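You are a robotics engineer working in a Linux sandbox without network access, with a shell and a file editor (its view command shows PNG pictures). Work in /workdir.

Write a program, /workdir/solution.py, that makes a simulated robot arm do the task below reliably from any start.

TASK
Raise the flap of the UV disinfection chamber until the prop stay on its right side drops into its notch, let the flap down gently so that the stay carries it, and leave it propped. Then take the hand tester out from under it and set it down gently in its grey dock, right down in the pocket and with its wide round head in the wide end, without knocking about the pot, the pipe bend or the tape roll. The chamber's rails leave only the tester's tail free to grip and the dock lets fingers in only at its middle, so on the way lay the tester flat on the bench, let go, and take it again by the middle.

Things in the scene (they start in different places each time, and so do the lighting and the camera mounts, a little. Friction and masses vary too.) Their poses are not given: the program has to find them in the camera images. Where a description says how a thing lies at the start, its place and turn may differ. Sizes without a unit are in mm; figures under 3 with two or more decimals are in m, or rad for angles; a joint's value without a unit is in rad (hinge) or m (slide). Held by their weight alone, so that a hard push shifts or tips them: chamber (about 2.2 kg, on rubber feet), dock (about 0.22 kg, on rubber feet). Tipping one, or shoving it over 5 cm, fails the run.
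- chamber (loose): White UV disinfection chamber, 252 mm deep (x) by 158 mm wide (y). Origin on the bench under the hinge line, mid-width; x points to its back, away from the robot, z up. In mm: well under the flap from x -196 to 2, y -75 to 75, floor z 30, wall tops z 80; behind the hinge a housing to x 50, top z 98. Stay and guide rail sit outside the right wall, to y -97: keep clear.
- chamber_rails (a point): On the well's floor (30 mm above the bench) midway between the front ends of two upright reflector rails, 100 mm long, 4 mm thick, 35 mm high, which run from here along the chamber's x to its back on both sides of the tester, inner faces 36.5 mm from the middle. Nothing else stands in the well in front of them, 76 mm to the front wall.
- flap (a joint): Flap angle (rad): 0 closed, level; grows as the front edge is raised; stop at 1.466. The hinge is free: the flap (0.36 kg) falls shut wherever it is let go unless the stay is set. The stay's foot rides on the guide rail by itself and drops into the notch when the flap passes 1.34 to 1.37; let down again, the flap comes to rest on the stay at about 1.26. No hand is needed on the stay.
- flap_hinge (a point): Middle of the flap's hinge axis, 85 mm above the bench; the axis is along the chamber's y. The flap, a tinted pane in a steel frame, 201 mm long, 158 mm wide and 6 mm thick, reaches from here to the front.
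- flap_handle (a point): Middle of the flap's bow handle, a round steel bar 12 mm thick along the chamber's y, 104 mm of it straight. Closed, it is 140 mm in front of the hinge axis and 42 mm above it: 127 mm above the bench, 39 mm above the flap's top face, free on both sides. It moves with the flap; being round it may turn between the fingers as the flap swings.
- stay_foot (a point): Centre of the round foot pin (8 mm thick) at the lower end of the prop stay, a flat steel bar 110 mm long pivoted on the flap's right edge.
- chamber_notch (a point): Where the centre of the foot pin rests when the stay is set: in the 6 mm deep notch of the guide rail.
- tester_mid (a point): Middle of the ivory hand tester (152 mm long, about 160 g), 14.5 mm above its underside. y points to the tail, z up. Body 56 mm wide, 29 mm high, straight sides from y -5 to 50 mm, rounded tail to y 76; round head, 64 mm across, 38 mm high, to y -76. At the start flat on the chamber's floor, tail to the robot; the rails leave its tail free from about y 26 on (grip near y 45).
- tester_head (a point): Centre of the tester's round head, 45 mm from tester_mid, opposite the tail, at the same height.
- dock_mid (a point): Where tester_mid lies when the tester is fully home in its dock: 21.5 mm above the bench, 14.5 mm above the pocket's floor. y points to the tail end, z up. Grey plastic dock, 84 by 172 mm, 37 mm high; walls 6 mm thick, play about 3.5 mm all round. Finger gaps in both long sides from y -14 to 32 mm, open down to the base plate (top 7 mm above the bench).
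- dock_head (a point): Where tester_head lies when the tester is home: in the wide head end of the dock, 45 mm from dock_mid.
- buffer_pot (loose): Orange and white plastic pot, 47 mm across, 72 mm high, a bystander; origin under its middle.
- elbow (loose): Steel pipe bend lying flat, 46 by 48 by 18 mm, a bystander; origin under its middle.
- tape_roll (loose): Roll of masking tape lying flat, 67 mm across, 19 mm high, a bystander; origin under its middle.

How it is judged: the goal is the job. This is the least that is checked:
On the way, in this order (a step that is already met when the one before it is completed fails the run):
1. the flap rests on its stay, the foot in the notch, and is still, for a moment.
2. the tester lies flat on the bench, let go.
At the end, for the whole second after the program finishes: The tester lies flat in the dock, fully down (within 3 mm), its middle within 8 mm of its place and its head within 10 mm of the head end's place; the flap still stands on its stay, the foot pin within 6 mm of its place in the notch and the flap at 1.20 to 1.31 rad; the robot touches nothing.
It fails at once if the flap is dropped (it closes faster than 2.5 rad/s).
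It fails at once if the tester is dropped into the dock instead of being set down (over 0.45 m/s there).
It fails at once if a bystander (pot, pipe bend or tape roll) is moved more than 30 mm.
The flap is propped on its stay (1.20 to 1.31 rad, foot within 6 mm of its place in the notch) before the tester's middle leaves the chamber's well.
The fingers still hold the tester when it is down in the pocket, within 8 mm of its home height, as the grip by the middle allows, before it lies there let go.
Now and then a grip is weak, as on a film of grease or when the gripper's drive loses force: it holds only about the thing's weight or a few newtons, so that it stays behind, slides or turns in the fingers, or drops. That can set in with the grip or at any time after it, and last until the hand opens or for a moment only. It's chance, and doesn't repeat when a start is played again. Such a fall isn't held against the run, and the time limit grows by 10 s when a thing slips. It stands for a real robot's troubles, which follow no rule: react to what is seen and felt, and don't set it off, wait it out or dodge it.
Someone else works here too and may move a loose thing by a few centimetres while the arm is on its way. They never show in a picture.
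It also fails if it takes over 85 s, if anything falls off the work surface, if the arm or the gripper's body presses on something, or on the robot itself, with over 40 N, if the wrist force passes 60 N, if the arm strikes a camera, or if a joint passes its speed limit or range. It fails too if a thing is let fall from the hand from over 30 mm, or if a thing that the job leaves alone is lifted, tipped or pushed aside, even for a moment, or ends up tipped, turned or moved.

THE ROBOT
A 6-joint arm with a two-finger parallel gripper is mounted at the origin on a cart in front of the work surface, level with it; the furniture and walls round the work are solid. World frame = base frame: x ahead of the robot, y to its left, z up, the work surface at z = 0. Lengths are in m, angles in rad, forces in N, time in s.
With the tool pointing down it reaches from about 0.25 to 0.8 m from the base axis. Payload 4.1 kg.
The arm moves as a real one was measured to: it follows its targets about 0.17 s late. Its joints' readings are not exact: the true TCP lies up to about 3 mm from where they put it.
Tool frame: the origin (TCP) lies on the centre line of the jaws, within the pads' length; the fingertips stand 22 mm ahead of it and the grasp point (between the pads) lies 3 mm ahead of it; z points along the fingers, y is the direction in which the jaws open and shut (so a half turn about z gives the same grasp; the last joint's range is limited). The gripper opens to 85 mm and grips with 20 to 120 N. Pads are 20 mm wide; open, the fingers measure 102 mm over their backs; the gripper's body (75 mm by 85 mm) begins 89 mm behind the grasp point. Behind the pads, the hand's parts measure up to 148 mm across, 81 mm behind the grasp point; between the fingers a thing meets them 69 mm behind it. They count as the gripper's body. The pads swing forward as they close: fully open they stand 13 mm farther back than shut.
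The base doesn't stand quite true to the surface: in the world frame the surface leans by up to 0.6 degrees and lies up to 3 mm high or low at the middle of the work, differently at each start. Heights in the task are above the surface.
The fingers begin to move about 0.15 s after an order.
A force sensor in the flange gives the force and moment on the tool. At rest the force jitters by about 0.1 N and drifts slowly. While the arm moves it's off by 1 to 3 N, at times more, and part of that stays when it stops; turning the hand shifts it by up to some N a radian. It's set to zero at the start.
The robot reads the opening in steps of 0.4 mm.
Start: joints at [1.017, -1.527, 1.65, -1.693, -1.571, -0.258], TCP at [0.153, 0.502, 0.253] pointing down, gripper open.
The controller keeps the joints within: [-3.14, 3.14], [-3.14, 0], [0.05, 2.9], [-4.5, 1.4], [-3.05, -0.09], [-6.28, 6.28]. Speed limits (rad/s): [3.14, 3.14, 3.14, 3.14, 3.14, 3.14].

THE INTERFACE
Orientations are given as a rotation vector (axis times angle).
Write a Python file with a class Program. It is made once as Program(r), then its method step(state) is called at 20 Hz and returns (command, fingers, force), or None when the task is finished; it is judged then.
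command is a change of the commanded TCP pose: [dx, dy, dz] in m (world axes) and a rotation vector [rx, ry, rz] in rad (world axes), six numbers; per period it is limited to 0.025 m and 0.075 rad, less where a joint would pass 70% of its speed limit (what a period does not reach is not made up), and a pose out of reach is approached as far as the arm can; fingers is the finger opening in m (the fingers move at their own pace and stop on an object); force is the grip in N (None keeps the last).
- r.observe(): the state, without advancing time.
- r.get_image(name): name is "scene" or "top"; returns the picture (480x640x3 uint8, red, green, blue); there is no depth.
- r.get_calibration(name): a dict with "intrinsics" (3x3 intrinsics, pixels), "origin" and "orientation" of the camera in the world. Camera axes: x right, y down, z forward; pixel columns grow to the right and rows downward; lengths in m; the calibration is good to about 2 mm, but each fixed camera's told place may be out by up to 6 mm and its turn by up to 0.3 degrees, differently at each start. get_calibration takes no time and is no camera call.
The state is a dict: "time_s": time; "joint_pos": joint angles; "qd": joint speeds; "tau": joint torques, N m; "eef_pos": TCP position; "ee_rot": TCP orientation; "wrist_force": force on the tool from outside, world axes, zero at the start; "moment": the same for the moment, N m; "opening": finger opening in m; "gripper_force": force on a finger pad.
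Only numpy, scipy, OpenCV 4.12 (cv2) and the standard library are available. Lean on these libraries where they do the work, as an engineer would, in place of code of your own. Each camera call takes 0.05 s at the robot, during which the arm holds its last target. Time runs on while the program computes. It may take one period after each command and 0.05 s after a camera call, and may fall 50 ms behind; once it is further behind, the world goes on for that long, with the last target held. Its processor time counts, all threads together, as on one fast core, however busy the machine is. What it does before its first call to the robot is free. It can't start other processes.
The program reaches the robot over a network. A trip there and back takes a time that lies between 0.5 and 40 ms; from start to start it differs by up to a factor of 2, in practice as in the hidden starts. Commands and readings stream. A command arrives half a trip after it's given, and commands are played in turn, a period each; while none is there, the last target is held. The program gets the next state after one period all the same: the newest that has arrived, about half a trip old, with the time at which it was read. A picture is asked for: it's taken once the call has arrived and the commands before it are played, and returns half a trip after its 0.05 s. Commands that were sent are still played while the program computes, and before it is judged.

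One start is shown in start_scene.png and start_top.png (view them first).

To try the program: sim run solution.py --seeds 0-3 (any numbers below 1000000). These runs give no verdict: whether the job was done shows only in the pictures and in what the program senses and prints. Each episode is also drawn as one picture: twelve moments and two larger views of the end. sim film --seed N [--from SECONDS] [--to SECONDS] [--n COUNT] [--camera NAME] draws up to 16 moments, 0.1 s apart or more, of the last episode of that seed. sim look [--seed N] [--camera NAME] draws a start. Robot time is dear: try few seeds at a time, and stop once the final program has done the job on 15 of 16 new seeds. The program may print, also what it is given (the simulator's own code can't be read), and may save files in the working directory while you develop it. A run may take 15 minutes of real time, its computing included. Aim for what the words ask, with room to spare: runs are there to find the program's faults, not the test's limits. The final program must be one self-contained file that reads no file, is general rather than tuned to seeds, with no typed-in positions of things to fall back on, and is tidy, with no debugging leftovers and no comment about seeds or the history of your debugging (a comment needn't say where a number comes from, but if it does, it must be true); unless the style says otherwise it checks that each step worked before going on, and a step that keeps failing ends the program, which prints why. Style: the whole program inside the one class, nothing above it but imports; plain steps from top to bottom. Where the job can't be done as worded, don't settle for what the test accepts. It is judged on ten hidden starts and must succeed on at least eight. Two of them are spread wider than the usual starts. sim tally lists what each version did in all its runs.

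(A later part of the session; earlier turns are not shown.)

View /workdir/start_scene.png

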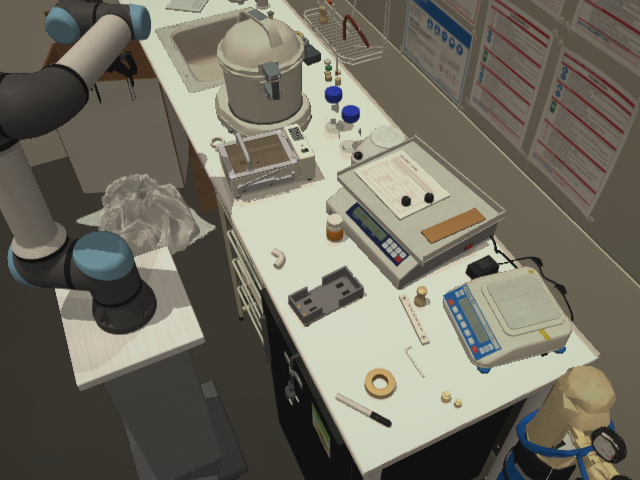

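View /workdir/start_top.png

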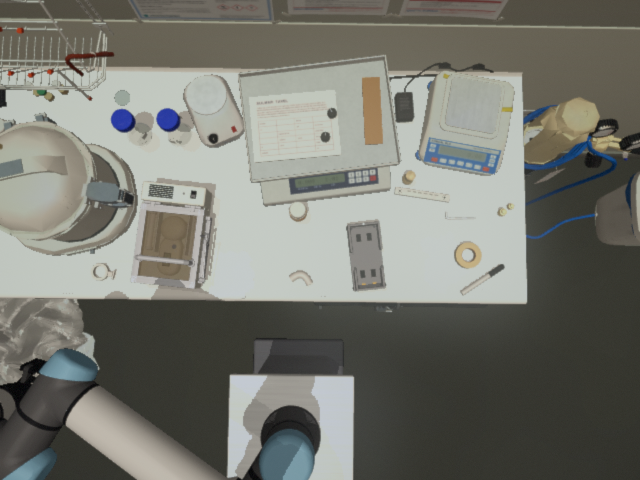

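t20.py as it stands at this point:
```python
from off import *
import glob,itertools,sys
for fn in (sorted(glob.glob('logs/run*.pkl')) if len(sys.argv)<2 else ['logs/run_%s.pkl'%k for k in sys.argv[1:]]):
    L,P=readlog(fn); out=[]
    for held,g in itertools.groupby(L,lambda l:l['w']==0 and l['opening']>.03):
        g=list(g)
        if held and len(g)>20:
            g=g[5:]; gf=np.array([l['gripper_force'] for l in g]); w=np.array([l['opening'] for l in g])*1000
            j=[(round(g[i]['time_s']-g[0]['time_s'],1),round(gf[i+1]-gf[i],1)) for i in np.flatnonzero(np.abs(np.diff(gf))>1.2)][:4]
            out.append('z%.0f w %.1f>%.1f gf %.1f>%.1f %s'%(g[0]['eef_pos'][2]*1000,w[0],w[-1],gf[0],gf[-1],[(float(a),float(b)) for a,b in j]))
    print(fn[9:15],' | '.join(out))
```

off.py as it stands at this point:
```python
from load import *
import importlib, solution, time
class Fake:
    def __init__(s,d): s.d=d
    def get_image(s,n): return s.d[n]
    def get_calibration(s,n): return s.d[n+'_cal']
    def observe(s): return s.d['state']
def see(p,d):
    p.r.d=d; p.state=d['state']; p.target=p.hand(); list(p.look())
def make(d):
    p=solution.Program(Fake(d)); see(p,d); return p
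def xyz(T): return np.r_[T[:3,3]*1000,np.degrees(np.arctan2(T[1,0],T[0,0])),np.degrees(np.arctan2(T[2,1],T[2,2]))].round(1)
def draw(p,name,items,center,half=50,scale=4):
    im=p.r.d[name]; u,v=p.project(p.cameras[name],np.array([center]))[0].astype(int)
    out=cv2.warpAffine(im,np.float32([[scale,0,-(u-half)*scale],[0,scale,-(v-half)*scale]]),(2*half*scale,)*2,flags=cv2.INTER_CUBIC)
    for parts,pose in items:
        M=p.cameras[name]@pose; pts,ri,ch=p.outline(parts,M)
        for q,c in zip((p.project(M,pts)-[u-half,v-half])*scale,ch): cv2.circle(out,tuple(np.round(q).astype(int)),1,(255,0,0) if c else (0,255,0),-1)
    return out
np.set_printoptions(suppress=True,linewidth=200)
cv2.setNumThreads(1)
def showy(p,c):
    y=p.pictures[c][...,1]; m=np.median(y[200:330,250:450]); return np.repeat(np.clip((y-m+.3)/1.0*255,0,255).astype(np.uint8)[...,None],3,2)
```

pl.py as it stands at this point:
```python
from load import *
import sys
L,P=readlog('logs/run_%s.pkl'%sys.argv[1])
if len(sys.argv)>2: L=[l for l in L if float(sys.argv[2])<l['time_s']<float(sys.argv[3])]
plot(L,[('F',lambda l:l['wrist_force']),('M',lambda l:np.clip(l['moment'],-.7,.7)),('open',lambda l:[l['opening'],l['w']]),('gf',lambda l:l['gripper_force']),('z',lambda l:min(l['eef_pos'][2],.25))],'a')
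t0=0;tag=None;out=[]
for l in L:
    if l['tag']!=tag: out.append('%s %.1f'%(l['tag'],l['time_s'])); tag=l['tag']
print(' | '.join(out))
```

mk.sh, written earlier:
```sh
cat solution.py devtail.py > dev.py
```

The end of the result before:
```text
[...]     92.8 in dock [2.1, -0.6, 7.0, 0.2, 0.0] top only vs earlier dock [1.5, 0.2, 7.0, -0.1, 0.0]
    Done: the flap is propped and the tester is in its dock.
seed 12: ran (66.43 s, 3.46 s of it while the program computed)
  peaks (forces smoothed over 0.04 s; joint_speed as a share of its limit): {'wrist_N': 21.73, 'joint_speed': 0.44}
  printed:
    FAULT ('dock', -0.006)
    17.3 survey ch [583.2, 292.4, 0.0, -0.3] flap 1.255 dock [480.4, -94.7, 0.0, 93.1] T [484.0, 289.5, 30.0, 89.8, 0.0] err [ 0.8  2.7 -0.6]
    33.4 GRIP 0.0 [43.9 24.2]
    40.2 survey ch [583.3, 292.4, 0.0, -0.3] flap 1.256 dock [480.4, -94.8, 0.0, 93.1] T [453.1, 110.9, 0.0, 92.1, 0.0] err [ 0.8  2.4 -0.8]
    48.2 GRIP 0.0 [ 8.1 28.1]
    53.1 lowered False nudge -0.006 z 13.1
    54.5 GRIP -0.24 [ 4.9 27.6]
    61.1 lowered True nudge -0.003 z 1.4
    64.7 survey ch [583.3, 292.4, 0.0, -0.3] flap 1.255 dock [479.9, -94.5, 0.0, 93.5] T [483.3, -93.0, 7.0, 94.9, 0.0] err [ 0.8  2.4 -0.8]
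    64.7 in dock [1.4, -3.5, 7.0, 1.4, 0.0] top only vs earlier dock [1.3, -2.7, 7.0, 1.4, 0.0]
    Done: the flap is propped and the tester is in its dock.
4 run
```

```bash
cd /workdir; python3 t20.py 0.3936 0.3980 0.3937 0.3707; cat > t23.py <<'E'
from off import *
import sys
L,P=readlog('logs/run_%s.pkl'%sys.argv[1])
for l in L[::int(sys.argv[4]) if len(sys.argv)>4 else 1]:
    if float(sys.argv[2])<l['time_s']<float(sys.argv[3]): print(l['tag'][-12:],round(l['time_s'],2),(l['eef_pos']*1000).round(1),l['wrist_force'].round(1),l['moment'].round(2),round(l['opening'],4),round(l['gripper_force'],1))
E
python3 t23.py 0.3936 65 69 2; echo; python3 t23.py 0.3980 23.5 29 2; python3 pl.py 0.3707; sim tally
```

```text
0.3936 z60 w 53.5>53.1 gf 31.5>34.0 [(2.4, -23.9), (2.5, -2.6), (2.8, 28.8)] | z60 w 53.1>53.1 gf 31.5>32.3 [] | z28 w 52.3>52.3 gf 31.4>32.1 []
0.3980 z59 w 53.5>32.9 gf 31.3>0.0 [(2.9, -3.0), (2.9, -24.8), (3.0, 5.9), (3.1, -2.5)] | z60 w 53.5>52.7 gf 31.4>33.8 [(1.8, -23.9), (1.8, -2.2), (1.9, 28.9), (2.1, -1.3)] | z59 w 53.5>53.5 gf 31.4>32.1 [] | z28 w 52.3>52.3 gf 31.3>31.9 []
0.3937 z60 w 53.5>36.0 gf 31.4>0.0 [(4.9, -25.0), (4.9, -3.2), (5.0, -3.3)] | z31 w 52.3>52.3 gf 31.3>32.0 []
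0.3707 z56 w 53.1>53.1 gf 31.5>32.2 [] | z26 w 52.7>51.9 gf 31.2>33.7 [(1.4, 2.1)]
take 65.06 [ 457.8 -120.1   31.9] [ 3.1 -5.2  0. ] [-0.14 -0.1   0.19] 0.0741 0.0
take 65.16 [ 457.7 -120.1   29.2] [ 2.7 -4.8  0.5] [-0.16 -0.08  0.18] 0.0741 0.0
take 65.26 [ 457.7 -120.1   28. ] [ 2.7 -4.9  0.3] [-0.14 -0.09  0.18] 0.0741 0.0
ose_on/weigh 65.36 [ 457.8 -120.1   27.6] [ 2.9 -5.   0.3] [-0.14 -0.09  0.18] 0.0741 0.0
ose_on/weigh 65.46 [ 457.8 -120.1   27.5] [ 2.8 -4.8  0.2] [-0.15 -0.09  0.18] 0.0741 0.0
_on/close_on 65.56 [ 457.8 -120.1   27.5] [ 2.6 -4.8  0.1] [-0.15 -0.09  0.19] 0.0741 0.0
_on/close_on 65.66 [ 457.8 -120.1   27.4] [ 2.8 -4.7  0.3] [-0.15 -0.09  0.18] 0.0741 0.0
_on/close_on 65.76 [ 457.8 -120.1   27.4] [ 2.9 -4.7  0.3] [-0.15 -0.08  0.18] 0.0741 0.0
_on/close_on 65.86 [ 457.8 -120.1   27.4] [ 2.6 -4.9  0.2] [-0.14 -0.09  0.19] 0.0693 0.0
_on/close_on 65.96 [ 457.8 -120.1   27.4] [ 2.8 -4.9  0.2] [-0.15 -0.08  0.18] 0.0642 0.0
_on/close_on 66.06 [ 457.8 -120.1   27.4] [ 2.8 -4.9  0.1] [-0.15 -0.08  0.18] 0.0594 0.0
_on/close_on 66.16 [ 457.8 -120.    27.4] [ 2.3 -3.6  1.2] [ 0.27 -0.02  0.17] 0.057 0.7
_on/close_on 66.26 [ 457.8 -119.9   27.4] [ 2.3 -3.2  1.2] [ 0.37 -0.03  0.17] 0.0554 0.8
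_on/close_on 66.36 [ 457.9 -119.9   27.6] [-1.8 -0.8 11.1] [1.04 1.31 0.13] 0.0539 14.4
_on/close_on 66.46 [ 457.9 -119.9   27.9] [-3.8  0.2 15. ] [1.32 1.88 0.1 ] 0.0527 28.6
_on/close_on 66.56 [ 457.8 -119.8   28. ] [ 0.5 -1.8  6.4] [0.68 0.58 0.1 ] 0.0527 30.1
_on/close_on 66.66 [ 457.7 -119.9   28.2] [ 3.1 -5.  -1.4] [-0.14 -0.2   0.2 ] 0.0523 31.4
_on/close_on 66.76 [ 457.5 -119.9   28.2] [ 2.8 -5.  -1.6] [-0.17 -0.15  0.19] 0.0523 31.4
carry 66.86 [ 457.5 -119.8   28.3] [ 2.9 -5.1 -1.6] [-0.17 -0.13  0.17] 0.0523 31.4
carry 66.96 [ 457.4 -119.8   28.4] [ 3.1 -5.  -1.7] [-0.16 -0.13  0.17] 0.0523 31.5
carry 67.06 [ 457.3 -119.7   28.8] [ 3.  -5.  -2.5] [-0.15 -0.07  0.18] 0.0523 31.5
carry 67.16 [ 457.2 -119.7   31.8] [ 2.9 -4.9 -2.5] [-0.15 -0.07  0.2 ] 0.0523 31.5
carry 67.26 [ 457.3 -119.7   39.7] [ 3.8 -5.2 -0.9] [-0.23 -0.28  0.15] 0.0519 29.7
carry 67.36 [ 457.6 -119.8   52.9] [ 3.9 -0.2  0.6] [ 0.66 -0.26  0.19] 0.0451 0.0
carry 67.46 [ 457.7 -120.    68.8] [ 3.2 -4.7 -0.7] [-0.13 -0.1   0.19] 0.021 0.0
carry 67.56 [ 457.8 -120.5   85.5] [ 3.  -4.  -0.7] [-0.08 -0.11  0.17] 0.0004 0.0
carry 67.66 [ 457.5 -123.1  100.4] [ 3.7 -4.2 -0.7] [-0.05 -0.12  0.2 ] 0.0 0.0
carry 67.76 [ 456.7 -130.2  111. ] [ 3.1 -4.   0.6] [-0.05 -0.11  0.19] 0.0 0.0
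carry 67.86 [ 455.2 -142.4  116.4] [ 2.5 -4.5  1. ] [-0.08 -0.11  0.19] 0.0 0.0
carry 67.96 [ 453.3 -157.8  118.5] [ 2.8 -5.1  1.1] [-0.11 -0.1   0.19] 0.0 0.0
carry 68.06 [ 451.2 -174.6  119.1] [ 3.6 -4.8  0.1] [-0.15 -0.09  0.2 ] 0.0 0.0
carry 68.16 [ 449.2 -192.   119.3] [ 2.5 -5.3 -0.1] [-0.17 -0.08  0.21] 0.0 0.0
carry 68.26 [ 447.  -209.5  119.4] [ 2.7 -6.5 -0.2] [-0.16 -0.11  0.22] 0.0 0.0
carry 68.36 [ 445.  -227.   119.5] [ 2.  -5.6  0.7] [-0.19 -0.08  0.23] 0.0 0.0
carry 68.46 [ 442.8 -244.   119.5] [ 1.9 -6.5  0.3] [-0.22 -0.07  0.22] 0.0 0.0
carry 68.56 [ 441.  -258.6  119.5] [ 2.  -6.9 -1. ] [-0.26 -0.07  0.22] 0.0 0.0
carry 68.66 [ 439.7 -268.3  119.5] [ 2.3 -7.5 -0.4] [-0.28 -0.06  0.24] 0.0 0.0
carry 68.76 [ 439.1 -273.   119.4] [ 1.8 -7.4  0.1] [-0.25 -0.07  0.25] 0.0 0.0
carry 68.86 [ 438.8 -274.8  119.4] [ 1.9 -6.7  0. ] [-0.21 -0.07  0.25] 0.0 0.0
stand_back 68.96 [ 438.7 -275.3  119.4] [ 2.1 -6.7  0.1] [-0.2  -0.07  0.25] 0.0 0.0

take 23.51 [456.1 265.3  55.5] [ 2.   2.1 -0.1] [-0.02  0.02  0.01] 0.0741 0.0
take 23.61 [456.2 265.3  57.4] [2.3 1.8 0. ] [-0.02  0.03  0.01] 0.0741 0.0
take 23.71 [456.1 265.3  58.2] [ 2.2  2.  -0.2] [-0.03  0.03  0.01] 0.0741 0.0
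ose_on/weigh 23.81 [456.1 265.3  58.5] [ 2.2  1.8 -0.4] [-0.02  0.03  0.02] 0.0741 0.0
ose_on/weigh 23.91 [456.1 265.3  58.6] [ 2.3  1.9 -0.4] [-0.03  0.03  0.01] 0.0741 0.0
_on/close_on 24.01 [456.1 265.3  58.6] [ 2.1  1.9 -0.5] [-0.03  0.03  0.02] 0.0741 0.0
_on/close_on 24.11 [456.1 265.3  58.6] [ 2.4  2.  -0.5] [-0.02  0.03  0.01] 0.0741 0.0
_on/close_on 24.21 [456.1 265.3  58.6] [ 2.2  1.9 -0.4] [-0.03  0.04  0.01] 0.0717 0.0
_on/close_on 24.31 [456.1 265.3  58.6] [ 2.3  1.9 -0.3] [-0.02  0.03  0.01] 0.0669 0.0
_on/close_on 24.41 [456.1 265.3  58.6] [2.1 1.1 0.2] [-0.27  0.05  0.01] 0.0618 0.4
_on/close_on 24.51 [456.1 265.2  58.6] [2.  1.3 0.1] [-0.26  0.09  0.  ] 0.0582 0.4
_on/close_on 24.61 [456.1 265.2  58.7] [1.8 1.2 1.6] [-0.26  0.17 -0.04] 0.0562 1.5
_on/close_on 24.71 [456.2 265.3  59. ] [-1.2  0.1  8.6] [-0.62  1.1  -0.12] 0.0546 16.5
_on/close_on 24.81 [456.3 265.3  59.2] [-2.4 -0.  10.6] [-0.72  1.34 -0.15] 0.0539 29.3
_on/close_on 24.91 [456.2 265.3  59.3] [0.4 0.8 6.3] [-0.48  0.54 -0.1 ] 0.0535 30.2
_on/close_on 25.01 [456.2 265.2  59.4] [2.9 1.5 1.2] [-0.2  -0.23 -0.03] 0.0535 31.1
_on/close_on 25.11 [456.1 265.3  59.4] [ 2.8  1.9 -0.3] [-0.07 -0.18  0.02] 0.0535 31.3
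_on/close_on 25.21 [456.  265.3  59.5] [ 2.5  1.9 -0.5] [-0.05 -0.12  0.02] 0.0535 31.4
lift_out 25.31 [455.9 265.3  59.5] [ 2.7  2.  -0.9] [-0.03 -0.1   0.02] 0.0535 31.4
lift_out 25.41 [455.9 265.3  59.5] [ 2.4  2.  -1.4] [-0.02 -0.04  0.02] 0.0535 31.4
lift_out 25.51 [455.8 265.2  60.2] [ 2.1  1.9 -1.4] [-0.01  0.    0.01] 0.0535 31.5
lift_out 25.61 [455.8 265.2  62.3] [ 2.4  1.6 -2. ] [-0.01  0.11  0.02] 0.0535 31.6
lift_out 25.71 [455.8 265.3  65.3] [ 1.4  1.6 -1.6] [-0.   0.1  0. ] 0.0535 31.6
lift_out 25.81 [455.9 265.3  67.7] [ 1.9  1.7 -1.5] [-0.02  0.09  0.01] 0.0535 31.6
lift_out 25.91 [455.9 265.3  68.8] [ 1.6  1.9 -1.7] [-0.03  0.09 -0.01] 0.0535 31.6
lift_out 26.01 [455.8 265.2  69.1] [ 2.1  1.9 -1.5] [-0.02  0.1   0.  ] 0.0535 31.6
ft_out/weigh 26.11 [455.8 265.3  69.3] [ 2.   2.  -1.7] [-0.01  0.09  0.  ] 0.0535 31.6
ft_out/weigh 26.21 [455.8 265.3  69.4] [ 2.   1.9 -1.7] [-0.02  0.1   0.01] 0.0535 31.6
lift_out 26.31 [455.8 265.2  69.4] [ 2.   1.9 -1.8] [-0.02  0.09  0.01] 0.0535 31.6
lift_out 26.41 [455.8 265.2  69.4] [ 2.2  1.8 -1.7] [-0.01  0.09  0.02] 0.0535 31.6
lift_out 26.51 [455.6 265.3  70.3] [ 2.2  1.9 -1.8] [-0.02  0.09  0.01] 0.0535 31.6
lift_out 26.61 [455.2 265.3  73.4] [ 2.5  1.8 -2.5] [-0.01  0.09  0.02] 0.0535 31.6
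lift_out 26.71 [454.4 265.3  79.5] [ 2.3  1.6 -2.1] [-0.01  0.09  0.01] 0.0535 31.6
lift_out 26.81 [453.3 265.4  88.3] [ 2.1  1.9 -1.9] [-0.02  0.1   0.  ] 0.0535 31.6
lift_out 26.91 [452.1 265.5  98. ] [ 2.2  1.1 -1.8] [-0.01  0.09  0.03] 0.0535 31.6
lift_out 27.01 [451.  265.7 107.4] [ 1.5  1.5 -1.5] [-0.    0.09  0.  ] 0.0535 31.6
lift_out 27.11 [450.  265.7 114.7] [ 2.3  1.8 -1.4] [-0.02  0.1   0.02] 0.0535 31.6
lift_out 27.21 [449.5 265.7 118.8] [ 2.2  2.  -1. ] [-0.02  0.11  0.02] 0.0535 31.6
lift_out 27.31 [449.2 265.7 120.5] [ 2.3  2.  -1.3] [-0.01  0.11  0.01] 0.0535 31.6
lift_out 27.41 [449.  265.7 121.1] [ 1.9  1.9 -1.7] [-0.02  0.1   0.  ] 0.0535 31.6
ft_out/weigh 27.51 [449.  265.7 121.3] [ 2.2  1.9 -1.5] [-0.03  0.11  0.02] 0.0535 31.6
ft_out/weigh 27.61 [449.  265.7 121.3] [ 2.   2.  -1.6] [-0.02  0.09  0.01] 0.0535 31.6
lift_out 27.71 [449.  265.7 121.3] [ 2.3  2.  -1.7] [-0.01  0.1   0.01] 0.0535 31.6
lift_out 27.81 [448.9 265.7 121.3] [ 2.4  1.9 -1.5] [-0.02  0.1   0.01] 0.0535 31.6
lift_out 27.91 [448.  265.8 121.3] [ 2.3  1.8 -1.9] [-0.02  0.06  0.  ] 0.0535 31.6
lift_out 28.01 [444.9 265.9 121.2] [ 2.3  1.9 -1.4] [-0.03  0.03  0.01] 0.0535 31.6
lift_out 28.11 [438.7 266.5 121.4] [ 2.9  0.8 -0.9] [-0.19 -0.07 -0.02] 0.0535 27.5
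lift_out 28.21 [430.3 267.1 121.6] [2.5 3.1 5. ] [ 0.49 -0.2   0.02] 0.0479 8.6
lift_out 28.31 [420.8 267.8 121.8] [ 2.1  2.1 -0.2] [-0.04  0.08  0.02] 0.0329 0.0
lift_out 28.41 [412.3 268.3 121.6] [ 1.7  2.1 -0.4] [-0.03  0.09  0.01] 0.0087 0.0
lift_out 28.51 [406.6 268.6 121.5] [2.3 1.9 0.1] [-0.03  0.09  0.02] 0.0 0.0
lift_out 28.61 [403.9 268.8 121.5] [ 2.1  1.8 -0. ] [-0.03  0.07  0.  ] 0.0 0.0
lift_out 28.71 [402.8 268.9 121.5] [ 2.3  2.1 -0.4] [-0.03  0.05  0.01] 0.0 0.0
ft_out/weigh 28.81 [402.4 268.9 121.5] [ 2.3  1.9 -0.2] [-0.04  0.04  0.01] 0.0 0.0
ft_out/weigh 28.91 [402.4 268.9 121.5] [ 2.3  1.9 -0.1] [-0.03  0.04  0.01] 0.0 0.0
travel 0.0 |  3.3 | close_on/weigh 5.0 | close_on/close_on 5.2 | swing 6.9 | ease_fingers 12.9 | stand_back 13.6 | stand_back/travel 14.7 | take/travel 17.1 | take 19.0 | take/touch_down 21.0 | take 23.2 | close_on/weigh 24.0 | close_on/close_on 24.2 | close_on/ease_fingers 25.5 | close_on/weigh 26.2 | close_on/close_on 26.4 | lift_out 27.7 | lift_out/weigh 28.5 | lift_out 28.7 | lift_out/weigh 30.0 | lift_out 30.2 | lift_out/weigh 31.3 | lay_down/carry 31.5 | lay_down 33.3 | lay_down/touch_down 35.2 | let_go/ease_fingers 37.2 | stand_back 37.9 | stand_back/travel 38.6 | take/travel 40.1 | take 42.2 | close_on/weigh 44.2 | close_on/close_on 44.4 | carry 45.7 | lower_into_dock/carry 48.1 | lower_into_dock/lower_into_dock 49.3 | carry 53.1 | lower_into_dock/carry 54.4 | lower_into_dock/lower_into_dock 55.6 | lower_into_dock/touch_down 60.2 | let_go/ease_fingers 61.1 | stand_back 61.9 | stand_back/travel 62.5 |  64.6
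version 1, cap.py: 16 runs, on seeds 0-15; peak wrist force 0 N, highest fall 0 mm, largest shift of a thing to be left alone 0 mm
version 2, ex1.py: 1 runs, on seeds 0; peak wrist force 61 N, highest fall 0 mm, largest shift of a thing to be left alone 0 mm
version 3, ex1.py: 2 runs, on seeds 0,11; peak wrist force 41 N, highest fall 0 mm, largest shift of a thing to be left alone 0 mm
version 4, dev.py: 2 runs, on seeds 0,5; peak wrist force 27 N, highest fall 0 mm, largest shift of a thing to be left alone 0 mm
version 5, dev.py: 6 runs, on seeds 1-4,9,15; peak wrist force 26 N, highest fall 0 mm, largest shift of a thing to be left alone 0 mm
version 6, fault.py: 8 runs, on seeds 6-8,10-14; peak wrist force 62 N, highest fall 32 mm, largest shift of a thing to be left alone 4 mm
version 7, fault.py: 4 runs, on seeds 6-7,10,12; peak wrist force 30 N, highest fall 25 mm, largest shift of a thing to be left alone 0 mm
The program as it stands hasn't run.
```

```bash
cd /workdir; python3 t23.py 0.3707 24.5 27.8 2; echo; python3 t23.py 0.3707 46.3 47.3; mkdir -p keep; cp logs/run_0.3980.pkl logs/run_0.3936.pkl keep/; sh mk.sh; sim run dev.py --seeds 6,10 | grep -v -e key -e "vs spot" -e drawn;  python3 t20.py 0.3936 0.3980
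```

```text
_on/close_on 24.51 [438.4 288.2  54.5] [ 0.9  2.1 -0.5] [-0.12  0.04  0.  ] 0.0669 0.0
_on/close_on 24.61 [438.4 288.1  54.4] [ 0.9  2.1 -0.5] [-0.11  0.04  0.  ] 0.0618 0.0
_on/close_on 24.71 [438.4 288.2  54.4] [ 0.8  2.2 -0.5] [-0.1   0.03  0.  ] 0.0582 0.0
_on/close_on 24.81 [438.4 288.1  54.4] [0.3 1.  0.5] [-0.44  0.11 -0.03] 0.0562 0.7
_on/close_on 24.91 [438.5 288.1  54.7] [-3.7 -0.6  9. ] [-0.96  1.4  -0.2 ] 0.0546 15.2
_on/close_on 25.01 [438.5 288.   55. ] [-4.5 -0.7 10.9] [-1.06  1.6  -0.2 ] 0.0535 29.2
_on/close_on 25.11 [438.5 288.1  55.1] [-1.2  0.3  5.5] [-0.7   0.63 -0.14] 0.0535 30.2
_on/close_on 25.21 [438.4 288.   55.2] [ 0.4 -1.5  0.5] [-0.98  0.2  -0.15] 0.0535 30.7
_on/close_on 25.31 [438.2 288.1  55.1] [ 0.5  2.  -1. ] [-0.14  0.03  0.  ] 0.055 6.3
_on/close_on 25.41 [438.2 288.   55.2] [ 0.8  1.9 -1.2] [-0.14 -0.03  0.01] 0.055 6.3
ease_fingers 25.51 [438.2 288.   55.3] [ 0.5  2.  -0.5] [-0.15 -0.   -0.01] 0.055 8.4
ease_fingers 25.61 [438.2 288.   55.3] [ 0.6  2.  -0.7] [-0.14 -0.04  0.  ] 0.055 8.5
ease_fingers 25.71 [438.2 288.1  55.4] [ 0.2  2.1 -0.3] [-0.1   0.02  0.02] 0.057 0.0
ease_fingers 25.81 [438.2 288.   55.3] [ 0.2  2.2 -0.3] [-0.11  0.01  0.01] 0.0614 0.0
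ease_fingers 25.91 [438.2 288.1  55.3] [ 0.2  2.2 -0.4] [-0.11  0.01  0.02] 0.0653 0.0
ease_fingers 26.01 [438.2 288.   55.3] [ 0.1  2.2 -0.3] [-0.09  0.    0.03] 0.0697 0.0
ease_fingers 26.11 [438.2 288.   55.3] [ 0.3  2.1 -0.2] [-0.11  0.01  0.01] 0.0737 0.0
ose_on/weigh 26.21 [438.1 288.1  55.3] [ 0.1  2.1 -0.2] [-0.09  0.01  0.02] 0.0741 0.0
ose_on/weigh 26.31 [438.1 288.1  55.3] [ 0.1  2.2 -0.1] [-0.1   0.01  0.02] 0.0741 0.0
_on/close_on 26.41 [438.2 288.1  55.3] [ 0.3  2.1 -0.6] [-0.1   0.02  0.02] 0.0741 0.0
_on/close_on 26.51 [438.1 288.1  55.3] [ 0.3  2.2 -0.4] [-0.1   0.    0.02] 0.0741 0.0
_on/close_on 26.61 [438.1 288.1  55.3] [ 0.2  2.2 -0.2] [-0.09  0.01  0.02] 0.0741 0.0
_on/close_on 26.71 [438.2 288.1  55.3] [ 0.2  2.  -0.5] [-0.09  0.01  0.03] 0.0693 0.0
_on/close_on 26.81 [438.2 288.1  55.3] [ 0.3  2.2 -0.3] [-0.1   0.02  0.02] 0.0642 0.0
_on/close_on 26.91 [438.2 288.1  55.3] [ 0.1  1.9 -0.2] [-0.11  0.01  0.02] 0.0594 0.0
_on/close_on 27.01 [438.2 288.1  55.3] [ 0.3  2.  -0.3] [-0.1   0.01  0.02] 0.057 0.0
_on/close_on 27.11 [438.2 288.1  55.3] [-1.2  1.8  2.7] [-0.27  0.45  0.01] 0.0554 3.7
_on/close_on 27.21 [438.2 288.1  55.6] [-4.7  0.5 10.1] [-0.68  1.56 -0.02] 0.0539 21.8
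_on/close_on 27.31 [438.2 288.1  55.8] [-4.3  0.5  9.8] [-0.67  1.46 -0.02] 0.0535 29.5
_on/close_on 27.41 [438.1 288.1  55.9] [-1.4  1.6  4.6] [-0.34  0.58 -0.01] 0.0531 30.5
_on/close_on 27.51 [438.1 288.1  56. ] [ 1.1  2.4 -0.2] [-0.06 -0.2   0.02] 0.0531 31.4
_on/close_on 27.61 [438.  288.1  56.1] [ 0.8  2.2 -0.9] [-0.09 -0.09  0.03] 0.0531 31.5
lift_out 27.71 [437.9 288.1  56. ] [ 0.7  2.1 -1. ] [-0.08 -0.08  0.03] 0.0531 31.5

carry 46.33 [443.4 108.8  66.5] [ 0.9  1.8 -1.3] [-0.1   0.02  0.01] 0.0527 31.3
carry 46.38 [443.5 108.7  74.9] [ 0.5  2.3 -2. ] [-0.09  0.01  0.02] 0.0527 31.3
carry 46.42 [443.6 108.4  83.3] [ 0.1  2.2 -1.2] [-0.04  0.03  0.  ] 0.0527 31.3
carry 46.48 [443.8 107.5  91.2] [ 0.1  2.3 -0.6] [-0.03  0.02  0.02] 0.0527 31.3
carry 46.52 [444.  105.6  98.2] [ 0.6  2.4 -0.6] [0.03 0.04 0.01] 0.0527 31.3
carry 46.58 [444.5 102.6 104.1] [-0.3  3.2 -0.5] [0.02 0.02 0.02] 0.0527 31.3
carry 46.62 [445.1  98.2 108.6] [-0.6  3.3 -0.2] [0.   0.03 0.03] 0.0527 31.3
carry 46.67 [445.9  92.5 111.7] [ 0.8  2.7 -0.8] [0.01 0.04 0.  ] 0.0527 31.3
carry 46.73 [446.8  85.8 113.8] [-0.   2.4 -1.4] [-0.02  0.03  0.01] 0.0527 31.3
carry 46.77 [447.8  78.2 115. ] [-0.   3.1 -1. ] [-0.05  0.01  0.02] 0.0527 31.3
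carry 46.83 [449.   70.2 115.8] [ 1.   2.7 -0.7] [-0.08  0.03  0.02] 0.0527 31.3
carry 46.88 [450.2  61.8 116.2] [0.8 2.6 0.3] [-0.08  0.05  0.01] 0.0527 31.3
carry 46.92 [451.4  53.2 116.4] [ 0.1  2.2 -1. ] [-0.07  0.01  0.03] 0.0527 31.3
carry 46.98 [452.6  44.5 116.5] [ 0.3  2.7 -1.2] [-0.1   0.03  0.03] 0.0527 31.3
carry 47.02 [453.9  35.8 116.6] [ 0.4  2.9 -1.1] [-0.1   0.03  0.02] 0.0527 31.3
carry 47.08 [455.1  27.1 116.7] [-0.2  2.2 -1.4] [-0.08  0.09  0.03] 0.0519 33.3
carry 47.12 [456.4  18.3 116.7] [ 0.7  3.  -1.5] [-0.12  0.03  0.04] 0.0519 33.3
carry 47.17 [457.7   9.5 116.7] [ 0.5  2.6 -2.3] [-0.1   0.03  0.03] 0.0519 33.3
carry 47.23 [458.9   0.7 116.7] [-0.   2.7 -1.2] [-0.09  0.02  0.02] 0.0519 33.3
carry 47.27 [460.1  -8.1 116.6] [ 0.5  3.8 -2.1] [-0.12  0.06  0.03] 0.0519 33.3
seed 6: ran (63.28 s, 3.61 s of it while the program computed)
  peaks (forces smoothed over 0.04 s; joint_speed as a share of its limit): {'wrist_N': 20.61, 'joint_speed': 0.42}
  printed:
    17.2 survey ch [581.7, 244.3, 0.0, 1.6] flap 1.268 dock [446.9, -282.7, 0.0, 114.4] T [484.9, 241.2, 30.0, 92.5, 0.0] err [-0.6 -2.1 -0.2]
    34.0 GRIP 0.0 [46.2 25.6]
    41.8 survey ch [581.7, 244.3, 0.0, 1.6] flap 1.268 dock [447.0, -282.6, 0.0, 114.3] T [467.6, -121.7, 0.0, 91.5, 0.0] err [-1.  -2.1 -4. ]
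    50.1 GRIP 0.0 [11.9 26.7]
    57.4 lowered True nudge 0.0 z -1.7
    61.5 survey ch [581.7, 244.2, 0.0, 1.6] flap 1.268 dock [446.4, -283.1, 0.0, 114.4] T [446.2, -285.2, 7.0, 115.4, 0.0] err [-0.9 -2.  -4. ]
    61.5 in dock [-1.8, 1.0, 7.0, 1.0, 0.0] top only vs earlier dock [-2.4, 2.0, 7.0, 0.8, 0.0]
    Done: the flap is propped and the tester is in its dock.
seed 10: ran (58.01 s, 3.39 s of it while the program computed)
  peaks (forces smoothed over 0.04 s; joint_speed as a share of its limit): {'wrist_N': 19.73, 'joint_speed': 0.43}
  printed:
    17.4 survey ch [601.8, 259.2, 0.0, -3.9] flap 1.270 dock [490.7, -148.2, 0.0, 78.7] T [501.6, 263.2, 30.0, 88.4, 0.0] err [ 0.9 -0.1 -0.1]
    30.8 GRIP 0.05 [44.4 24. ]
    38.1 survey ch [601.8, 259.3, 0.0, -3.8] flap 1.270 dock [490.7, -148.2, 0.0, 78.7] T [451.9, 70.7, 0.0, 88.1, 0.0] err [ 0.8 -0.2 -4.6]
    46.2 GRIP 0.0 [ 9.3 24. ]
    52.6 lowered True nudge 0.0 z 0.3
    56.3 survey ch [601.8, 259.4, 0.0, -3.8] flap 1.270 dock [490.1, -148.6, 0.0, 78.7] T [491.2, -146.5, 7.0, 79.0, 0.0] err [ 1.  -0.3 -4.6]
    56.3 in dock [2.2, -0.7, 7.0, 0.2, 0.0] top only vs earlier dock [1.5, 0.1, 7.0, 0.0, 0.0]
    Done: the flap is propped and the tester is in its dock.
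2 run
0.3936 z60 w 53.1>53.1 gf 31.6>32.3 [] | z29 w 52.3>52.3 gf 31.5>32.4 []
0.3980 z59 w 53.5>53.5 gf 31.3>31.7 [] | z30 w 52.3>52.3 gf 31.3>31.9 []
```

```bash
cd /workdir; python3 pl.py 0.3936 17 34; python3 t23.py 0.3936 24.3 26.2
```

```text
stand_back/travel 17.0 | take/travel 17.1 | take 18.9 | take/touch_down 21.0 | take 22.5 | close_on/weigh 23.3 | take/close_on 23.5 | close_on/ease_fingers 24.8 | close_on/weigh 25.6 | take/close_on 25.8 | lift_out 27.1 | lift_out/weigh 28.0 | lift_out 28.2 | lift_out/weigh 29.5 | lift_out 29.7 | lift_out/weigh 30.8 | lay_down/carry 31.0 | lay_down 33.9
ake/close_on 24.31 [441.  242.   59.1] [-2.7 -5.7 11.7] [-0.35  1.61  0.07] 0.0539 23.6
ake/close_on 24.36 [441.  242.   59.3] [-2.9 -5.9 12.1] [-0.36  1.66  0.07] 0.0535 29.1
ake/close_on 24.41 [441.  242.   59.3] [-1.8 -5.7 10. ] [-0.25  1.26  0.07] 0.0535 29.5
ake/close_on 24.46 [441.  242.   59.3] [ 3.2 -8.1  2.2] [-0.88 -0.15  0.04] 0.0531 31.6
ake/close_on 24.51 [441.  241.9  59.3] [ 3.5 -5.   0.9] [-0.14 -0.25  0.13] 0.0531 30.6
ake/close_on 24.56 [440.8 241.8  59.3] [ 2.8 -5.2 -0.3] [-0.18 -0.15  0.17] 0.055 6.1
ake/close_on 24.61 [440.7 241.8  59.3] [ 3.2 -5.  -0.6] [-0.16 -0.18  0.17] 0.055 6.1
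ake/close_on 24.66 [440.7 241.8  59.4] [ 3.2 -5.  -0.7] [-0.14 -0.16  0.16] 0.055 6.1
ake/close_on 24.71 [440.7 241.8  59.4] [ 3.1 -5.1 -0.2] [-0.13 -0.16  0.16] 0.055 7.7
ake/close_on 24.76 [440.8 241.8  59.4] [ 3.3 -5.  -0.6] [-0.16 -0.21  0.16] 0.055 8.2
ease_fingers 24.81 [440.7 241.8  59.4] [ 3.2 -5.  -0.6] [-0.16 -0.23  0.16] 0.055 8.3
ease_fingers 24.86 [440.7 241.8  59.4] [ 3.3 -5.1 -0.5] [-0.16 -0.22  0.17] 0.055 8.3
ease_fingers 24.91 [440.7 241.8  59.4] [ 3.4 -5.1 -0.7] [-0.16 -0.23  0.17] 0.055 8.3
ease_fingers 24.96 [440.7 241.8  59.4] [ 3.4 -5.1 -0.5] [-0.16 -0.21  0.17] 0.055 8.3
ease_fingers 25.01 [440.8 241.8  59.6] [ 3.4 -5.  -1.7] [-0.17 -0.3   0.18] 0.0546 10.8
ease_fingers 25.06 [440.7 241.8  59.5] [ 2.7 -4.9  0.1] [-0.15 -0.07  0.18] 0.057 0.0
ease_fingers 25.11 [440.7 241.8  59.4] [ 2.8 -5.   0.3] [-0.15 -0.08  0.18] 0.059 0.0
ease_fingers 25.16 [440.7 241.8  59.4] [ 2.8 -4.9  0.2] [-0.14 -0.09  0.18] 0.0614 0.0
ease_fingers 25.21 [440.7 241.8  59.4] [ 2.9 -5.   0.4] [-0.15 -0.08  0.19] 0.0634 0.0
ease_fingers 25.26 [440.7 241.8  59.4] [ 2.7 -4.9  0.2] [-0.15 -0.09  0.18] 0.0653 0.0
ease_fingers 25.31 [440.7 241.8  59.4] [ 2.8 -5.1  0.3] [-0.15 -0.08  0.18] 0.0677 0.0
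ease_fingers 25.36 [440.7 241.8  59.4] [ 2.8 -4.9  0.3] [-0.15 -0.09  0.18] 0.0697 0.0
ease_fingers 25.41 [440.7 241.8  59.5] [ 2.7 -4.9  0.3] [-0.15 -0.08  0.19] 0.0717 0.0
ease_fingers 25.46 [440.7 241.8  59.4] [ 2.7 -5.   0.3] [-0.14 -0.08  0.19] 0.0737 0.0
ease_fingers 25.51 [440.7 241.8  59.4] [ 2.8 -5.   0.2] [-0.15 -0.08  0.18] 0.0741 0.0
ose_on/weigh 25.56 [440.7 241.8  59.4] [ 2.9 -5.1  0.3] [-0.14 -0.08  0.18] 0.0741 0.0
ose_on/weigh 25.61 [440.7 241.8  59.4] [ 2.7 -5.   0.1] [-0.15 -0.09  0.18] 0.0741 0.0
ose_on/weigh 25.66 [440.7 241.8  59.4] [ 2.7 -4.9  0.5] [-0.14 -0.09  0.18] 0.0741 0.0
ose_on/weigh 25.71 [440.7 241.8  59.4] [ 2.9 -5.1 -0. ] [-0.15 -0.08  0.19] 0.0741 0.0
ake/close_on 25.76 [440.7 241.8  59.4] [ 2.8 -4.9  0.3] [-0.16 -0.09  0.18] 0.0741 0.0
ake/close_on 25.81 [440.7 241.8  59.4] [ 2.7 -4.9  0.1] [-0.15 -0.08  0.18] 0.0741 0.0
ake/close_on 25.86 [440.7 241.8  59.4] [ 2.8 -4.8  0. ] [-0.15 -0.08  0.18] 0.0741 0.0
ake/close_on 25.91 [440.7 241.8  59.4] [ 2.8 -5.   0.3] [-0.16 -0.09  0.19] 0.0741 0.0
ake/close_on 25.96 [440.7 241.8  59.4] [ 2.9 -4.9  0.2] [-0.15 -0.09  0.18] 0.0741 0.0
ake/close_on 26.01 [440.6 241.8  59.4] [ 2.8 -4.8  0.1] [-0.15 -0.09  0.18] 0.0717 0.0
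ake/close_on 26.06 [440.7 241.8  59.4] [ 2.9 -4.8  0.3] [-0.15 -0.08  0.18] 0.0693 0.0
ake/close_on 26.11 [440.7 241.8  59.4] [ 2.7 -5.1  0.1] [-0.15 -0.08  0.18] 0.0669 0.0
ake/close_on 26.16 [440.7 241.8  59.4] [ 2.8 -5.   0.1] [-0.15 -0.08  0.19] 0.0642 0.0
```

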